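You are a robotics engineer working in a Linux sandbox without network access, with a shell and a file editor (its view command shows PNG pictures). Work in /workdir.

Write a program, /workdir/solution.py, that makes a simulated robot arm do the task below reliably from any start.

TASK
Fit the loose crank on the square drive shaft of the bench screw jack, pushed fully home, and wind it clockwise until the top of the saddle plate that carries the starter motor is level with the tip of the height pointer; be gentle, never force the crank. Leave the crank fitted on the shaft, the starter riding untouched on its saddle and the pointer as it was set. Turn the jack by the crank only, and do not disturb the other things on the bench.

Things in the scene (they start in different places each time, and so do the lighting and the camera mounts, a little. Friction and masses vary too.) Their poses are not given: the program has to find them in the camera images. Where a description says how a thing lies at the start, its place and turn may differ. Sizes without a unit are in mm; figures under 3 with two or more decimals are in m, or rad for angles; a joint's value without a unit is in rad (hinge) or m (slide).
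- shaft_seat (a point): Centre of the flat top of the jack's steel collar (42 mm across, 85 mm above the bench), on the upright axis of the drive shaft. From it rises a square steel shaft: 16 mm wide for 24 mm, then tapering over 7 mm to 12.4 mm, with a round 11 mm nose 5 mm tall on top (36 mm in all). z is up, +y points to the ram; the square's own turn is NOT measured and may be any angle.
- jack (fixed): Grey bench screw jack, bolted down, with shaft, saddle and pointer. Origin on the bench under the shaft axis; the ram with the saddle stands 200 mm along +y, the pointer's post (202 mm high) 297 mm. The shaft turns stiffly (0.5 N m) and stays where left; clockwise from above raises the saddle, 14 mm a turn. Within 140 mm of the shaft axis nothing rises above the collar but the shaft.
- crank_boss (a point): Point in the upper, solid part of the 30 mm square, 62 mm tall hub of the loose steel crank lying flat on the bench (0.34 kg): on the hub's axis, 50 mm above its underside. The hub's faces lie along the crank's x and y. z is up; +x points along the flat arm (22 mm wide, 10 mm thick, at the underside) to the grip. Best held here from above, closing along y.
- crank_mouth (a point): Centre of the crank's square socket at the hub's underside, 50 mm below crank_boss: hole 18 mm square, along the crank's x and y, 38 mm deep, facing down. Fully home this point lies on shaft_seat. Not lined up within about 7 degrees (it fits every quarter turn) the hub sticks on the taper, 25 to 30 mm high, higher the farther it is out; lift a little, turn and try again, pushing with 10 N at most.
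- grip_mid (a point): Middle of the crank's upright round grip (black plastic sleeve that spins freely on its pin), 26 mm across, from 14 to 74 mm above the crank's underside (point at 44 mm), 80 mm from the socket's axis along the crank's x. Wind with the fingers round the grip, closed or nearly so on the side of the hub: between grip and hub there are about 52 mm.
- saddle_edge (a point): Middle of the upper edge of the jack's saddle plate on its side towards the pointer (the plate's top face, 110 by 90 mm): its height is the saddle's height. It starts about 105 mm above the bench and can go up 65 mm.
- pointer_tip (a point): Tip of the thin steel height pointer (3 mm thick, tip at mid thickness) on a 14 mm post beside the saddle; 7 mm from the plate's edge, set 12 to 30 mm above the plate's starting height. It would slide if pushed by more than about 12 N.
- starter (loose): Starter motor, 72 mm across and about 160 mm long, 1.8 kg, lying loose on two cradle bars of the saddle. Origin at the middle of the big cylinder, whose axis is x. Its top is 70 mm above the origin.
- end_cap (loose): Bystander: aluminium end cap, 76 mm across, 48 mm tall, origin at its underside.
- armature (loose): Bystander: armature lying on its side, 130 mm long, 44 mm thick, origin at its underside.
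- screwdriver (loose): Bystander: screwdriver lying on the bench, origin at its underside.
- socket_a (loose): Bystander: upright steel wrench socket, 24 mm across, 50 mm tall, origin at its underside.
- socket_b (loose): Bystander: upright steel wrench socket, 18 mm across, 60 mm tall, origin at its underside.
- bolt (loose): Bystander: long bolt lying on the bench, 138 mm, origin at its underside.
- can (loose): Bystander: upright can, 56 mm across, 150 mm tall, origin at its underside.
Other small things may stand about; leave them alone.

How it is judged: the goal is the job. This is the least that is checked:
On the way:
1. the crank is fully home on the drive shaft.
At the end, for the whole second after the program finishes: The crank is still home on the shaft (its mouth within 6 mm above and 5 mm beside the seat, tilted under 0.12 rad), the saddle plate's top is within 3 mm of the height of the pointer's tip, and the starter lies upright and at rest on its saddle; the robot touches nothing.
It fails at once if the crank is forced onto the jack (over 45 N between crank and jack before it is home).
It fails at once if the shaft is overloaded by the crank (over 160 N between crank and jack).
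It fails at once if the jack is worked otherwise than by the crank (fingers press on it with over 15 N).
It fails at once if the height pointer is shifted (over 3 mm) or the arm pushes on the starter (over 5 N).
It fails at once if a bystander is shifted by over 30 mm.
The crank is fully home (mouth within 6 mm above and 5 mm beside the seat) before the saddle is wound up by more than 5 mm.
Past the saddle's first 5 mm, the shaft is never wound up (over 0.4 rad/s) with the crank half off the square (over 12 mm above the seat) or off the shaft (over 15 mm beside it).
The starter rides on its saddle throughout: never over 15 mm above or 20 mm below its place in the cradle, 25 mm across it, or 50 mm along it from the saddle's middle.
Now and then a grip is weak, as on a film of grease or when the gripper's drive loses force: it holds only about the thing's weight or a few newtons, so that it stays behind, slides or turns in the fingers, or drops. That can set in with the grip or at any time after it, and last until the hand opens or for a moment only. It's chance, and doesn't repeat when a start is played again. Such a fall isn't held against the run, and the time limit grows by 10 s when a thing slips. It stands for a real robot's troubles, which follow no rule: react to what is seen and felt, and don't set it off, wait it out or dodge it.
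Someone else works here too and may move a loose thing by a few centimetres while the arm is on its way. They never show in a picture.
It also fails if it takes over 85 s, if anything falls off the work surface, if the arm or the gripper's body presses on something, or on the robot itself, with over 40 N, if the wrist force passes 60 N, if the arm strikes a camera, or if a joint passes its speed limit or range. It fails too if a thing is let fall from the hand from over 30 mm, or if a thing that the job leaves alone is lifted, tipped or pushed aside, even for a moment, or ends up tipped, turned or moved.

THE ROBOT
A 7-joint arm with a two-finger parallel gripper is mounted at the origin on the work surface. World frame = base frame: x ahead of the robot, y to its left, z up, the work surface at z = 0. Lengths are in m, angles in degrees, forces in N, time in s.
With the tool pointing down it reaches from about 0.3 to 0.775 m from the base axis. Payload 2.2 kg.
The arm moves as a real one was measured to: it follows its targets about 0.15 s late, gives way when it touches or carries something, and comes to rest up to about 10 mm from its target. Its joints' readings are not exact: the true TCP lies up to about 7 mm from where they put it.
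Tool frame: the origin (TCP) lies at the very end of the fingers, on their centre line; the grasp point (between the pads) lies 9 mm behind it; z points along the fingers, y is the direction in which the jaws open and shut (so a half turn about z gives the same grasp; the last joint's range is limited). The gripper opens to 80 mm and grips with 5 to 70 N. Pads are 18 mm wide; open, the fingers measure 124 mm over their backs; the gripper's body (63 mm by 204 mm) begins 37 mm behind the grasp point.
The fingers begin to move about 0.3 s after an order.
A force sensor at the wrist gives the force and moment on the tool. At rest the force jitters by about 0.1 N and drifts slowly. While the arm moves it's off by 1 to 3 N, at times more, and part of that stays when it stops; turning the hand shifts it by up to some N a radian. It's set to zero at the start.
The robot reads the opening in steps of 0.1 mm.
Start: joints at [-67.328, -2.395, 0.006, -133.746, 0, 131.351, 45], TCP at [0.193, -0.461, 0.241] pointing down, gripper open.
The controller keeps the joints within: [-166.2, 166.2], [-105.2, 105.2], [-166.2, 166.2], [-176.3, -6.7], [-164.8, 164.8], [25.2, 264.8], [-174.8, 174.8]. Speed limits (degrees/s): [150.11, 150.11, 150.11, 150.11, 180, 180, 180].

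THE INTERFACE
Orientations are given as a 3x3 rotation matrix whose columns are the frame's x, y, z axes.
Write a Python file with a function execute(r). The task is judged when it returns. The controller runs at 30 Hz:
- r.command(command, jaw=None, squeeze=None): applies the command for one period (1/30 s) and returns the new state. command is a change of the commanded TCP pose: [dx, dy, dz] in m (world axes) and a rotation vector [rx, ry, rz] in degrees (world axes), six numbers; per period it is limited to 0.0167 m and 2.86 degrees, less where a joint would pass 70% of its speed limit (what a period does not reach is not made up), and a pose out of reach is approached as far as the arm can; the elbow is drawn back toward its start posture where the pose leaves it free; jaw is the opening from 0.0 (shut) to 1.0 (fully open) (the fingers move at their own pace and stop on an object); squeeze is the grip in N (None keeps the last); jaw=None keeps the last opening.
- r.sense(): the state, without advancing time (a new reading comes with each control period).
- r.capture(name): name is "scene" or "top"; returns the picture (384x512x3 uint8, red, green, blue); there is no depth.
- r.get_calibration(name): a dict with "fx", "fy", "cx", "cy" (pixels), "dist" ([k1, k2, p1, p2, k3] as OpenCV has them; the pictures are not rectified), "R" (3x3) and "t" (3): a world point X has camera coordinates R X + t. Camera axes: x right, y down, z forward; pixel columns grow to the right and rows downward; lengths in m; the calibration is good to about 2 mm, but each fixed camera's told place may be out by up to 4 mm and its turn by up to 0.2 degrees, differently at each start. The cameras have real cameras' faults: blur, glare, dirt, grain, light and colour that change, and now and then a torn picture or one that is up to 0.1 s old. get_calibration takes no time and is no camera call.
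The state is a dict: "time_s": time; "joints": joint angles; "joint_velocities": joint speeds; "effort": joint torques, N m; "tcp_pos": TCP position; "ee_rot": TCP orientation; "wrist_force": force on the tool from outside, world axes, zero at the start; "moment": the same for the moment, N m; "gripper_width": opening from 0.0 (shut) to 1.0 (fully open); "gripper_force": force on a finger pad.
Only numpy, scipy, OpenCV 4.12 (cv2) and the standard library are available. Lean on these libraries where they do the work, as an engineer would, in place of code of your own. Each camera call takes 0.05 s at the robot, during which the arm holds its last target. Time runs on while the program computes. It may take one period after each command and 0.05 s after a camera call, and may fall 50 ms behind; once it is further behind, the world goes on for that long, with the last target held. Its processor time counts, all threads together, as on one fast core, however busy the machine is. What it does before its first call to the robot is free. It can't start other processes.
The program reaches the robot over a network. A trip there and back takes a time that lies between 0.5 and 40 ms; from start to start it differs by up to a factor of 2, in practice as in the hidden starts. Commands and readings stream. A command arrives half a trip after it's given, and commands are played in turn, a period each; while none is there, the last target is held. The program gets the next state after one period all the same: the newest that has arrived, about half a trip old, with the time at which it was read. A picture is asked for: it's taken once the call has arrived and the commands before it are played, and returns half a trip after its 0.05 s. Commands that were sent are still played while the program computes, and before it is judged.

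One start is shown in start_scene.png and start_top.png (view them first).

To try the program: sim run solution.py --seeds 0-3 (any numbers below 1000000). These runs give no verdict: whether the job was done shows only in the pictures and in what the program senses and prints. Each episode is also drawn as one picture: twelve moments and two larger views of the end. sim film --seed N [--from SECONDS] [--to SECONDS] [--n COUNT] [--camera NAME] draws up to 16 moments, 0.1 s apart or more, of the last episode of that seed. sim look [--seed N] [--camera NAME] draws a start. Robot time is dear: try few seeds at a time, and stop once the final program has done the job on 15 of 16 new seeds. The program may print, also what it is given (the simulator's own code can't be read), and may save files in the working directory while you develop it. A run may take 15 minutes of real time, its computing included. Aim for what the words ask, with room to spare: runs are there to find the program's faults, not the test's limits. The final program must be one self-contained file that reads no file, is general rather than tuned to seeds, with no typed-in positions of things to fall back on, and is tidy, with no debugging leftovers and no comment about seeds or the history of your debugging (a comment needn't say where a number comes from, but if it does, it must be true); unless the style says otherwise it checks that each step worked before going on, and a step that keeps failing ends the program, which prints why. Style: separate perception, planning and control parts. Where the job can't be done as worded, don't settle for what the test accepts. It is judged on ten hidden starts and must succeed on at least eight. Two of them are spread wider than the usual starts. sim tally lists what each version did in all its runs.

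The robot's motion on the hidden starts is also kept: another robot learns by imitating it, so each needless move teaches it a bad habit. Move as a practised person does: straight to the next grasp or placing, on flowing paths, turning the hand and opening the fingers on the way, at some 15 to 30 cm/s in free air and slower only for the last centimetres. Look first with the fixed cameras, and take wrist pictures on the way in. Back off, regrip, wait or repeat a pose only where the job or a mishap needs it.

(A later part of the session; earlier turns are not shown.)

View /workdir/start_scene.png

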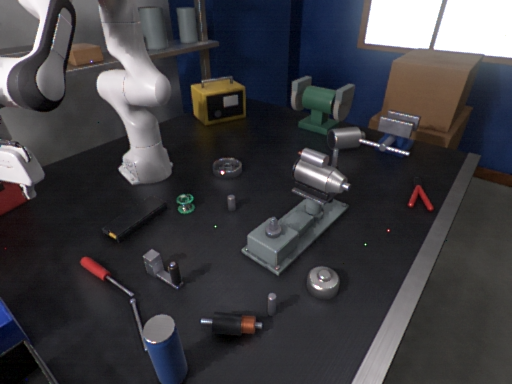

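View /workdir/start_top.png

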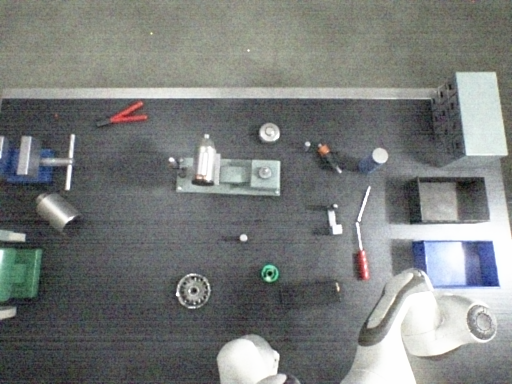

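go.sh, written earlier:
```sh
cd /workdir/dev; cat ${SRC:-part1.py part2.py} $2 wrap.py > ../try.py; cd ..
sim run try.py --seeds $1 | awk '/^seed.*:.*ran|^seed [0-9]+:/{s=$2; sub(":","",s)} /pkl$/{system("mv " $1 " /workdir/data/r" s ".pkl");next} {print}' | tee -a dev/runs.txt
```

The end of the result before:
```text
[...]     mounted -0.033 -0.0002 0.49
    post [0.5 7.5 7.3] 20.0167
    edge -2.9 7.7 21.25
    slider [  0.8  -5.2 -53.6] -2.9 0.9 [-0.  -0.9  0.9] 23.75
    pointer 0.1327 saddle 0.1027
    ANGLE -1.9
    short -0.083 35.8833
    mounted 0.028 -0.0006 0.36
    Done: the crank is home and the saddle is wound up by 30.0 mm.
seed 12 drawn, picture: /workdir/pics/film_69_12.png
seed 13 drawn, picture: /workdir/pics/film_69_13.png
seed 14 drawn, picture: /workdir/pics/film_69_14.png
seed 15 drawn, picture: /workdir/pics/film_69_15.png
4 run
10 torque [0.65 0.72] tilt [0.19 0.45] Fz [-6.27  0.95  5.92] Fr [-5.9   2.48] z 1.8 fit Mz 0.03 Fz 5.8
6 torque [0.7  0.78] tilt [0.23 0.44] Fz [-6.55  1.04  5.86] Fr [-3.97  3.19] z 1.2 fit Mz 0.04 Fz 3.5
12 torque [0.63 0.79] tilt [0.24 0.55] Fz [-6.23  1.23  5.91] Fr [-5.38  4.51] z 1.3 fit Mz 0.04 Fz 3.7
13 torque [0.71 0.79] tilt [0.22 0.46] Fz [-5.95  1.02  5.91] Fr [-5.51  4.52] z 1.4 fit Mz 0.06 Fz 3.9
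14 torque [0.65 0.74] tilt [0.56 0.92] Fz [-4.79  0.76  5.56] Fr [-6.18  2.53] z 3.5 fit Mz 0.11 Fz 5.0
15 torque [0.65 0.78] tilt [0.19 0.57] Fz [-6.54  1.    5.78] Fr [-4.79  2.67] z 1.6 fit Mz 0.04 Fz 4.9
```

```bash
cd /workdir/dev && cat -n part1.py
```

```bash
cd /workdir/dev && cat -n part2.py | sed -n 1,380p
```

```bash
cd /workdir/dev && cat -n part2.py | sed -n '381,$p'; cat go.sh wrap.py xver.py
```

```text
     1	"""Fit the crank on the screw jack and wind the saddle up to the height pointer.
     2	
     3	Parts: geometry (the known shapes), perception (models fitted to the two fixed cameras),
     4	planning (hand poses and paths), control (the arm and its guarded moves) and the job's steps.
     5	Lengths are in m and angles in rad, except where the shapes are drawn up in mm.
     6	"""
     7	from collections import deque
     8	
     9	import cv2
    10	import numpy as np
    11	from scipy.interpolate import BSpline
    12	from scipy.spatial.transform import Rotation
    13	
    14	cv2.setNumThreads(1)
    15	
    16	
    17	class JobError(Exception):
    18	    """The job cannot go on."""
    19	
    20	
    21	# ---------------------------------------------------------------- geometry
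    22	
    23	MM = 1e-3
    24	UP = np.array([0.0, 0.0, 1.0])
    25	SEAT_HEIGHT = 85 * MM
    26	SHAFT_LENGTH = 36 * MM
    27	POST_TOP = np.array([0, 297, 202]) * MM
    28	POST_RADIUS = 7 * MM
    29	SLIDER_RISE = 8 * MM            # the top of the pointer's slider above the pointer's tip
    30	SADDLE_START = 105 * MM
    31	LEAD = 14 * MM                  # saddle rise per turn
    32	HUB_WIDTH = 30 * MM
    33	CRANK_RADIUS = 80 * MM
    34	GRIP_WIDTH = 26 * MM
    35	JAW_SPAN = 80 * MM
    36	
    37	
    38	def turned(vector):
    39	    return Rotation.from_rotvec(vector).as_matrix()
    40	
    41	
    42	def turn_between(first, second):
    43	    return Rotation.from_matrix(second @ first.T).as_rotvec()
    44	
    45	
    46	def rot_z(angle):
    47	    c, s = np.cos(angle), np.sin(angle)
    48	    return np.array([[c, -s, 0], [s, c, 0], [0, 0, 1]])
    49	
    50	
    51	def wrap(angle, period=2 * np.pi):
    52	    return (angle + period / 2) % period - period / 2
    53	
    54	
    55	class Pose:
    56	    """A frame; calling it maps its own coordinates to its parent's."""
    57	
    58	    def __init__(self, pos, rot):
    59	        self.pos, self.rot = np.array(pos, float), np.array(rot, float)
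    60	
    61	    @classmethod
    62	    def flat(cls, x, y, yaw, z=0.0):
    63	        return cls([x, y, z], rot_z(yaw))
    64	
    65	    @property
    66	    def yaw(self):
    67	        return np.arctan2(self.rot[1, 0], self.rot[0, 0])
    68	
    69	    def __call__(self, points):
    70	        return np.asarray(points) @ self.rot.T + self.pos
    71	
    72	    def shifted(self, offset):
    73	        return Pose(self.pos + offset, self.rot)
    74	
    75	
    76	def box(x0, x1, y0, y1, z0, z1):
    77	    """A solid is a pair of rings of corners, in m, drawn up from sizes in mm."""
    78	    ring = [[x0, y0], [x1, y0], [x1, y1], [x0, y1]]
    79	    return np.array([[corner + [z] for corner in ring] for z in (z0, z1)]) * MM
    80	
    81	
    82	def rod(u, v, radius, start, end, end_radius=None, sides=16, axis=2):
    83	    """A cylinder or cone along z through (x, y) = (u, v), or along x through (y, z)."""
    84	    a = np.arange(sides) * 2 * np.pi / sides
    85	    rings = [np.c_[u + r * np.cos(a), v + r * np.sin(a), np.full(sides, w)]
    86	             for r, w in ((radius, start), (end_radius or radius, end))]
    87	    return np.roll(rings, axis - 2, axis=2) * MM
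    88	
    89	
    90	# Solids are listed in painting order, from the bottom up.
    91	JACK_BODY = [
    92	    box(-65, 65, -59, 318, 0, 10), rod(0, 297, 13, 10, 32, sides=10),
    93	    rod(0, 297, 7, 32, 202, sides=10), rod(0, 200, 35, 10, 28), rod(0, 200, 24, 28, 97),
    94	    box(-29, 29, 49, 158, 10, 40), box(-49, 49, -49, 49, 10, 68), rod(0, 0, 21, 68, 85),
    95	    rod(0, 0, 9.5, 85, 112, sides=8), rod(0, 0, 7, 112, 121, 5.5, sides=8)]
    96	SADDLE = [box(-55, 55, 155, 245, -8, 0), box(-54, 54, 170, 230, 0, 22)]
    97	STARTER = [
    98	    rod(200, 50.4, 36, -52, 52, axis=0), rod(200, 50.4, 36, 52, 88, 22, axis=0),
    99	    rod(200, 50.4, 9, 88, 106, sides=8, axis=0)]
   100	SOLENOID = rod(200, 102.4, 18, -45, 25, sides=12, axis=0)
   101	CRANK_HUB = [box(-15, 15, -15, 15, 0, 62)]
   102	CRANK_HANDLE = [box(15, 91, -11, 11, 0, 10), rod(80, 0, 13, 14, 74, sides=12),
   103	                rod(80, 0, 7, 74, 78, sides=8)]
   104	GRIPPER_MARK = np.array([-2.5, 40, -141]) * MM     # a dark slot on top of the gripper's body
   105	
   106	
   107	def jack_solids(jack, saddle_height, starter_shift, eye):
   108	    starter = STARTER if (eye - jack.pos) @ jack.rot[:, 0] > 0 else STARTER[::-1]
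   109	    solids = JACK_BODY + [s + saddle_height * UP for s in SADDLE]
   110	    solids += [s + [starter_shift, 0, saddle_height] for s in starter + [SOLENOID]]
   111	    return [jack(s) for s in solids]
   112	
   113	
   114	def crank_solids(crank, eye):
   115	    handle_in_front = (eye - crank.pos) @ crank.rot[:, 0] > HUB_WIDTH / 2
   116	    solids = CRANK_HUB + CRANK_HANDLE if handle_in_front else CRANK_HANDLE + CRANK_HUB
   117	    return [crank(s) for s in solids]
   118	
   119	
   120	def hand_solids(hand, opening):
   121	    """Generous outlines of fingers, gripper body and wrist."""
   122	    gap = opening / MM / 2
   123	    solids = [box(-11, 11, gap - 1, gap + 20, -50, 2), box(-11, 11, -gap - 20, 1 - gap, -50, 2),
   124	              box(-33, 33, -106, 106, -125, -43), rod(0, 0, 58, -300, -110, sides=8)]
   125	    return [hand(s) for s in solids]
   126	
   127	
   128	# -------------------------------------------------------------- perception
   129	
   130	class Camera:
   131	    def __init__(self, calibration):
   132	        c = calibration
   133	        self.focal, self.centre = np.array([c["fx"], c["fy"]]), np.array([c["cx"], c["cy"]])
   134	        self.dist, self.rot = np.array(c["dist"]), np.array(c["R"])
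   135	        self.eye = -self.rot.T @ np.array(c["t"])
   136	
   137	    def project(self, points):
   138	        """As cv2.projectPoints, without the cost of its Jacobian."""
   139	        p = (points - self.eye) @ self.rot.T
   140	        x, y = p[..., 0] / p[..., 2], p[..., 1] / p[..., 2]
   141	        k1, k2, p1, p2, k3 = self.dist
   142	        r2 = np.minimum(x * x + y * y, 2.0)
   143	        gain = 1 + r2 * (k1 + r2 * (k2 + r2 * k3)) + 2 * (p1 * y + p2 * x)
   144	        return np.stack([x * gain + p2 * r2, y * gain + p1 * r2], -1) * self.focal + self.centre
   145	
   146	
   147	class View:
   148	    """One camera's grey picture (the median of some frames) and where the hand is not in it."""
   149	
   150	    def __init__(self, camera, frames, blockers=()):
   151	        greys = [cv2.cvtColor(f, cv2.COLOR_RGB2GRAY).astype(np.float32) for f in frames]
   152	        greys = [g * (110 / max(float(g.mean()), 1.0)) for g in greys]
   153	        self.camera = camera
   154	        self.grey = np.median(greys, axis=0) if len(greys) > 1 else greys[0]
   155	        self.clear = np.ones_like(self.grey)
   156	        for solid in blockers:
   157	            corners = camera.project(solid.reshape(-1, 3)).round().astype(np.int32)
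   158	            cv2.fillConvexPoly(self.clear, cv2.convexHull(corners), 0)
   159	
   160	    def edge_field(self, grid):
   161	        """Soft unit gradients of the picture resampled on a level grid of world points."""
   162	        uv = self.camera.project(grid).astype(np.float32)
   163	        plane = cv2.remap(self.grey, uv, None, cv2.INTER_LINEAR, borderMode=cv2.BORDER_REPLICATE)
   164	        slope = np.array(np.gradient(cv2.GaussianBlur(plane, (0, 0), 0.9)))
   165	        clear = cv2.remap(self.clear, uv, None, cv2.INTER_LINEAR)
   166	        return slope * clear / np.sqrt((slope ** 2).sum(0) + 36)
   167	
   168	
   169	def rim(solid, spacing):
   170	    """Points round the solid's top face, and the inward direction at each."""
   171	    points, inward = [], []
   172	    for corner, side in zip(solid[1], np.roll(solid[1], -1, 0) - solid[1]):
   173	        length = np.linalg.norm(side)
   174	        n = max(1, round(length / spacing))
   175	        points += [corner + side * (k + 0.5) / n for k in range(n)]
   176	        inward += [np.cross(UP, side) / length] * n
   177	    return np.array(points), np.array(inward)
   178	
   179	
   180	def outline_candidates(views, solids, centre, reach, yaws, cell, count):
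   181	    """(Pose, score) on the bench, best first, where all the solids' tops show as bright shapes."""
   182	    pad = int(max(np.linalg.norm(s[1, :, :2], axis=1).max() for s in solids) / cell) + 2
   183	    half = (np.asarray(reach) / cell).astype(int)
   184	    xs, ys = (c + cell * np.arange(-h - pad, h + pad + 1) for c, h in zip(centre, half))
   185	    nx, ny = 2 * half + 1
   186	    scores = np.ones((len(yaws), nx, ny), np.float32)
   187	    for solid in solids:
   188	        points, inward = rim(solid, 3 * cell)
   189	        grid = np.stack(np.meshgrid(xs, ys, points[:1, 2], indexing="ij"), -1)[:, :, 0]
   190	        field = sum(view.edge_field(grid) for view in views) / (len(views) * len(points))
   191	        for score, yaw in zip(scores, yaws):
   192	            rot, vote = rot_z(yaw), np.zeros_like(score)
   193	            for (i, j, _), normal in zip(np.rint(points @ rot.T / cell).astype(int) + pad, inward @ rot.T):
   194	                along_x, along_y = field[:, i:i + nx, j:j + ny]
   195	                vote += cv2.addWeighted(along_x, normal[0], along_y, normal[1], 0)
   196	            score *= np.maximum(vote, 0) + 0.05
   197	    best, found = scores.max(0), []
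   198	    for _ in range(count):
   199	        _, score, _, (j, i) = cv2.minMaxLoc(best)
   200	        pose = Pose.flat(xs[i + pad], ys[j + pad], yaws[scores[:, i, j].argmax()])
   201	        found.append((pose, score ** (1 / len(solids))))
   202	        cv2.circle(best, (j, i), int(0.02 / cell), 0, -1)
   203	    return found
   204	
   205	
   206	class Patch:
   207	    """Compares part of a view with a drawing of some solids.
   208	
   209	    The light is unknown, so every face's brightness is solved for, and only the fine
   210	    detail of the two pictures is compared. An earlier picture may serve as the backdrop.
   211	    """
   212	    FINE = 5    # the drawing's pixels per camera pixel
   213	
   214	    def __init__(self, view, solids, backdrop=None):
   215	        uv = view.camera.project(np.vstack([s.reshape(-1, 3) for s in solids]))
   216	        size = np.array(view.grey.shape[::-1])
   217	        self.corner = np.clip(uv.min(0).astype(int) - 6, 0, size - 12)
   218	        end = np.clip(uv.max(0).astype(int) + 7, self.corner + 12, size)
   219	        window = np.s_[self.corner[1]:end[1], self.corner[0]:end[0]]
   220	        self.camera, self.shape = view.camera, view.grey[window].shape
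   221	        self.seen = self.detail(view.grey[window]).ravel()
   222	        self.clear = cv2.erode(view.clear[window], np.ones((3, 3))).ravel()
   223	        self.weight = self.clear.copy()
   224	        self.shade = np.zeros(256, np.float32)
   225	        self.pixel = np.kron(np.arange(self.seen.size).reshape(self.shape),
   226	                             np.ones((self.FINE, self.FINE), int))
   227	        self.backdrop = np.zeros(self.shape, np.float32) if backdrop is None else backdrop[window]
   228	        self.backdrop_gain = 1.0
   229	        self.match = 0.0
   230	
   231	    @staticmethod
   232	    def detail(picture, blur=0.0):
   233	        return (cv2.GaussianBlur(picture, (5, 5), np.hypot(0.6, blur))
   234	                - cv2.GaussianBlur(picture, (9, 9), np.hypot(1.8, blur)))
   235	
   236	    def face_numbers(self, solids):
   237	        canvas, number = np.zeros(self.pixel.shape, np.uint8), 0
   238	        for solid in solids:
   239	            uv = (self.camera.project(solid) - self.corner + 0.5) * self.FINE - 0.5
   240	            a, b = np.rint(uv * 16).astype(np.int32)
   241	            after = np.arange(1 - len(a), 1)
   242	            for face in [a[::-1], b, *np.stack([a, a[after], b[after], b], 1)]:
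   243	                number += 1
   244	                if cv2.contourArea(face, True) < 0:
   245	                    cv2.fillConvexPoly(canvas, face, number, cv2.LINE_8, 4)
   246	        return canvas
   247	
   248	    def shrunk(self, drawing):
   249	        return cv2.resize(drawing.astype(np.float32), self.shape[::-1], interpolation=cv2.INTER_AREA)
   250	
   251	    def behind(self, numbers):
   252	        uncovered = cv2.GaussianBlur(self.shrunk(numbers == 0), (3, 3), 0.5)
   253	        return self.detail(self.backdrop * uncovered).ravel()
   254	
   255	    def draw(self, solids):
   256	        numbers = self.face_numbers(solids)
   257	        faces = self.detail(self.shrunk(cv2.LUT(numbers, self.shade)), 0.5).ravel()
   258	        return faces + self.backdrop_gain * self.behind(numbers)
   259	
   260	    def compare(self, solids):
   261	        """Solve for the faces' brightness; return the residual and its robust weights."""
   262	        numbers = self.face_numbers(solids)
   263	        behind = self.behind(numbers)
   264	        pixels, numbers = self.pixel[numbers > 0], numbers[numbers > 0]
   265	        used = np.bincount(numbers, minlength=256) > 0
   266	        used[1:3] = True
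   267	        n = used.sum()
   268	        cover = np.bincount(pixels * n + (np.cumsum(used) - 1)[numbers],
   269	                            minlength=self.seen.size * n).astype(np.float32) / self.FINE ** 2
   270	        near = np.bincount(pixels, minlength=self.seen.size).astype(np.uint8).reshape(self.shape)
   271	        near = cv2.dilate(near, np.ones((5, 5))).ravel() * self.clear > 0
   272	        if near.sum() < 60:
   273	            self.match = 0.0
   274	            return self.seen, 0 * self.weight
   275	        basis = np.c_[self.detail(cover.reshape(*self.shape, n), 0.5).reshape(-1, n), behind][near]
   276	        for _ in range(2):
   277	            weighted = basis.T * self.weight[near]
   278	            shades = np.linalg.solve(weighted @ basis + 0.02 * np.eye(n + 1), weighted @ self.seen[near])
   279	            self.shade[used], self.backdrop_gain = shades[:-1], shades[-1]
   280	            residual = self.seen - self.backdrop_gain * behind
   281	            residual[near] = self.seen[near] - basis @ shades
   282	            scale = 2.5 * np.median(np.abs(residual[near])) + 0.3
   283	            self.weight = self.clear / (1 + (residual / scale) ** 2)
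   284	        self.match = 1 - np.abs(residual[near]).sum() / (np.abs(self.seen[near]).sum() + 1e-6)
   285	        return residual, self.weight / scale ** 2
   286	
   287	    def misfit(self, solids):
   288	        self.weight = self.clear
   289	        return np.abs(self.compare(solids)[0]) @ self.clear
   290	
   291	
   292	def fit_model(views, solids_for, guess, steps, rounds, backdrop=None):
   293	    """Gauss-Newton fit of solids_for(parameters, eye) to the views.
   294	
   295	    Returns the parameters and the share of each view's detail that the model explains.
   296	    """
   297	    x, steps = np.array(guess, float), np.array(steps)
   298	    patches = [Patch(view, solids_for(x, view.camera.eye), backdrop) for view in views]
   299	    for _ in range(rounds):
   300	        normal, pull = 0.2 * np.eye(len(x)), np.zeros(len(x))
   301	        for patch in patches:
   302	            eye = patch.camera.eye
   303	            residual, weight = patch.compare(solids_for(x, eye))
   304	            if weight.any():
   305	                slope = np.array([patch.draw(solids_for(x + d, eye)) - patch.draw(solids_for(x - d, eye))
   306	                                  for d in np.diag(steps)]) / 2
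   307	                normal += (slope * weight) @ slope.T
   308	                pull += (slope * weight) @ residual
   309	        change = np.clip(1.7 * np.linalg.solve(normal, pull), -4, 4)
   310	        x += change * steps
   311	        if np.abs(change).max() < 0.15:
   312	            break
   313	    return x, [patch.match for patch in patches]
   314	
   315	
   316	def find_jack(views):
   317	    """Return the jack's pose and its saddle's height, and make the cameras agree on them."""
   318	    guess = outline_candidates(views.values(), [JACK_BODY[0], JACK_BODY[6]], (0.55, 0.0), (0.27, 0.42),
   319	                               np.radians(np.arange(-75, 76, 3)), 5 * MM, 1)[0][0]
   320	
   321	    def solids(p, eye):
   322	        return jack_solids(Pose.flat(*p[:3]), p[3], p[4], eye)
   323	
   324	    fits = {}
   325	    for name, view in views.items():
   326	        fits[name], (match,) = fit_model([view], solids, [*guess.pos[:2], guess.yaw, SADDLE_START, 0],
   327	                                         [MM, MM, 0.004, MM, 2 * MM], 10)
   328	        if match < 0.2:
   329	            raise JobError(f"the jack was not found in the {name} picture")
   330	    jack = Pose.flat(*(0.65 * fits["top"][:3] + 0.35 * fits["scene"][:3]))
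   331	    for name, view in views.items():
   332	        view.camera.eye[:2] += jack.pos[:2] - fits[name][:2]
   333	    return jack, 102.7 * MM
   334	
   335	
   336	def fit_lying_crank(views, guess, rounds):
   337	    def solids(p, eye):
   338	        return crank_solids(Pose.flat(*p, guess.pos[2]), eye)
   339	
   340	    p, match = fit_model(views, solids, [*guess.pos[:2], guess.yaw], [MM, MM, 0.02], rounds)
   341	    return Pose.flat(*p, guess.pos[2]), np.mean(match)
   342	
   343	
   344	def find_crank(views, centre=(0.52, -0.1), reach=(0.28, 0.45), yaws=np.radians(np.arange(0, 360, 5)), tries=5):
   345	    """Return the pose of the crank lying flat on the bench, or None."""
   346	    tops = [CRANK_HUB[0], CRANK_HANDLE[0], CRANK_HANDLE[2]]
   347	    found = outline_candidates(views, tops, centre, reach, yaws, 3 * MM, tries)
   348	    fits = [(*fit_lying_crank(views, guess, 6), score) for guess, score in found]
   349	    print(np.round([f[1:] for f in fits[:2]], 2).tolist())  #DBG
   350	    crank, match, score = max(fits, key=lambda fit: fit[1] * fit[2])
   351	    return crank if match * score > 0.15 else None
   352	
   353	
   354	def find_held_crank(view, backdrop, expected):
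   355	    """Return the crank's level offset from where the hand should hold it; None if it is askew."""
   356	    def solids(p, eye):
   357	        droop = turned([0, p[2] if len(p) > 2 else 0, 0])
   358	        return crank_solids(Pose(expected.pos + [p[0], p[1], 0], expected.rot @ droop), eye)
   359	
   360	    patch = Patch(view, solids([0, 0], view.camera.eye), backdrop)
   361	    offsets = np.arange(-12, 13, 4) * MM
   362	    guess = min(([x, y] for x in offsets for y in offsets if np.hypot(x, y) < 13 * MM),
   363	                key=lambda p: patch.misfit(solids(p, view.camera.eye)))
   364	    offset, (match,) = fit_model([view], solids, guess, [MM, MM], 6, backdrop)
   365	    droop = fit_model([view], solids, [*offset, 0], [MM, MM, 0.02], 4, backdrop)[0][2]
   366	    print('droop', round(droop, 3), round(match, 2))  #DBG
   367	    return np.r_[offset, 0] if match > 0.2 and abs(droop) < 0.06 else None
   368	
   369	
   370	def gripper_offset(view, hand):
   371	    """How far along its own x the gripper, seen end on, appears from where the joints put it."""
   372	    expected, beside = view.camera.project(hand([GRIPPER_MARK, GRIPPER_MARK + [MM, 0, 0]]))
   373	    window = cv2.getRectSubPix(view.grey, (25, 21), tuple(expected.tolist()))
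   374	    dark = cv2.morphologyEx(window, cv2.MORPH_BLACKHAT, np.ones((7, 1)))
   375	    column, row = np.add(cv2.minMaxLoc(cv2.blur(dark, (7, 1))[5:16, 6:19])[3], (6, 5))
   376	    columns = np.arange(column - 6, column + 7)
   377	    profile = dark[row - 1:row + 2, columns].sum(0)
   378	    weight = np.clip(profile / (profile.max() + 1e-6) - 0.25, 0, 0.5) + 1e-6
   379	    return (np.average(columns, weights=weight) - 12) / (beside - expected)[0] * MM
   380	
   381	
   382	def find_mounted_crank(view, backdrop, seat, yaws):
   383	    """Return the pose of the crank on the shaft, turned near one of the yaws, or None."""
   384	    def solids(p, eye):
   385	        return crank_solids(Pose(seat + p[1] * UP, rot_z(p[0])), eye)
   386	
   387	    eye = view.camera.eye
   388	    guesses = [[yaw, height] for yaw in yaws for height in (0, 13 * MM, 27 * MM)]
   389	    patch = Patch(view, [s for guess in guesses for s in solids(guess, eye)], backdrop)
   390	    guess = min(guesses, key=lambda p: patch.misfit(solids(p, eye)))
   391	    (yaw, height), (match,) = fit_model([view], solids, guess, [0.02, MM], 6, backdrop)
   392	    print('mounted', round(yaw - yaws[0], 3), round(height, 4), round(match, 2))  #DBG
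   393	    return Pose(seat + height * UP, rot_z(yaw)) if match > 0.15 else None
   394	
   395	
   396	def is_home(crank):
   397	    return crank is not None and abs(crank.pos[2] - SEAT_HEIGHT) < 6 * MM
```

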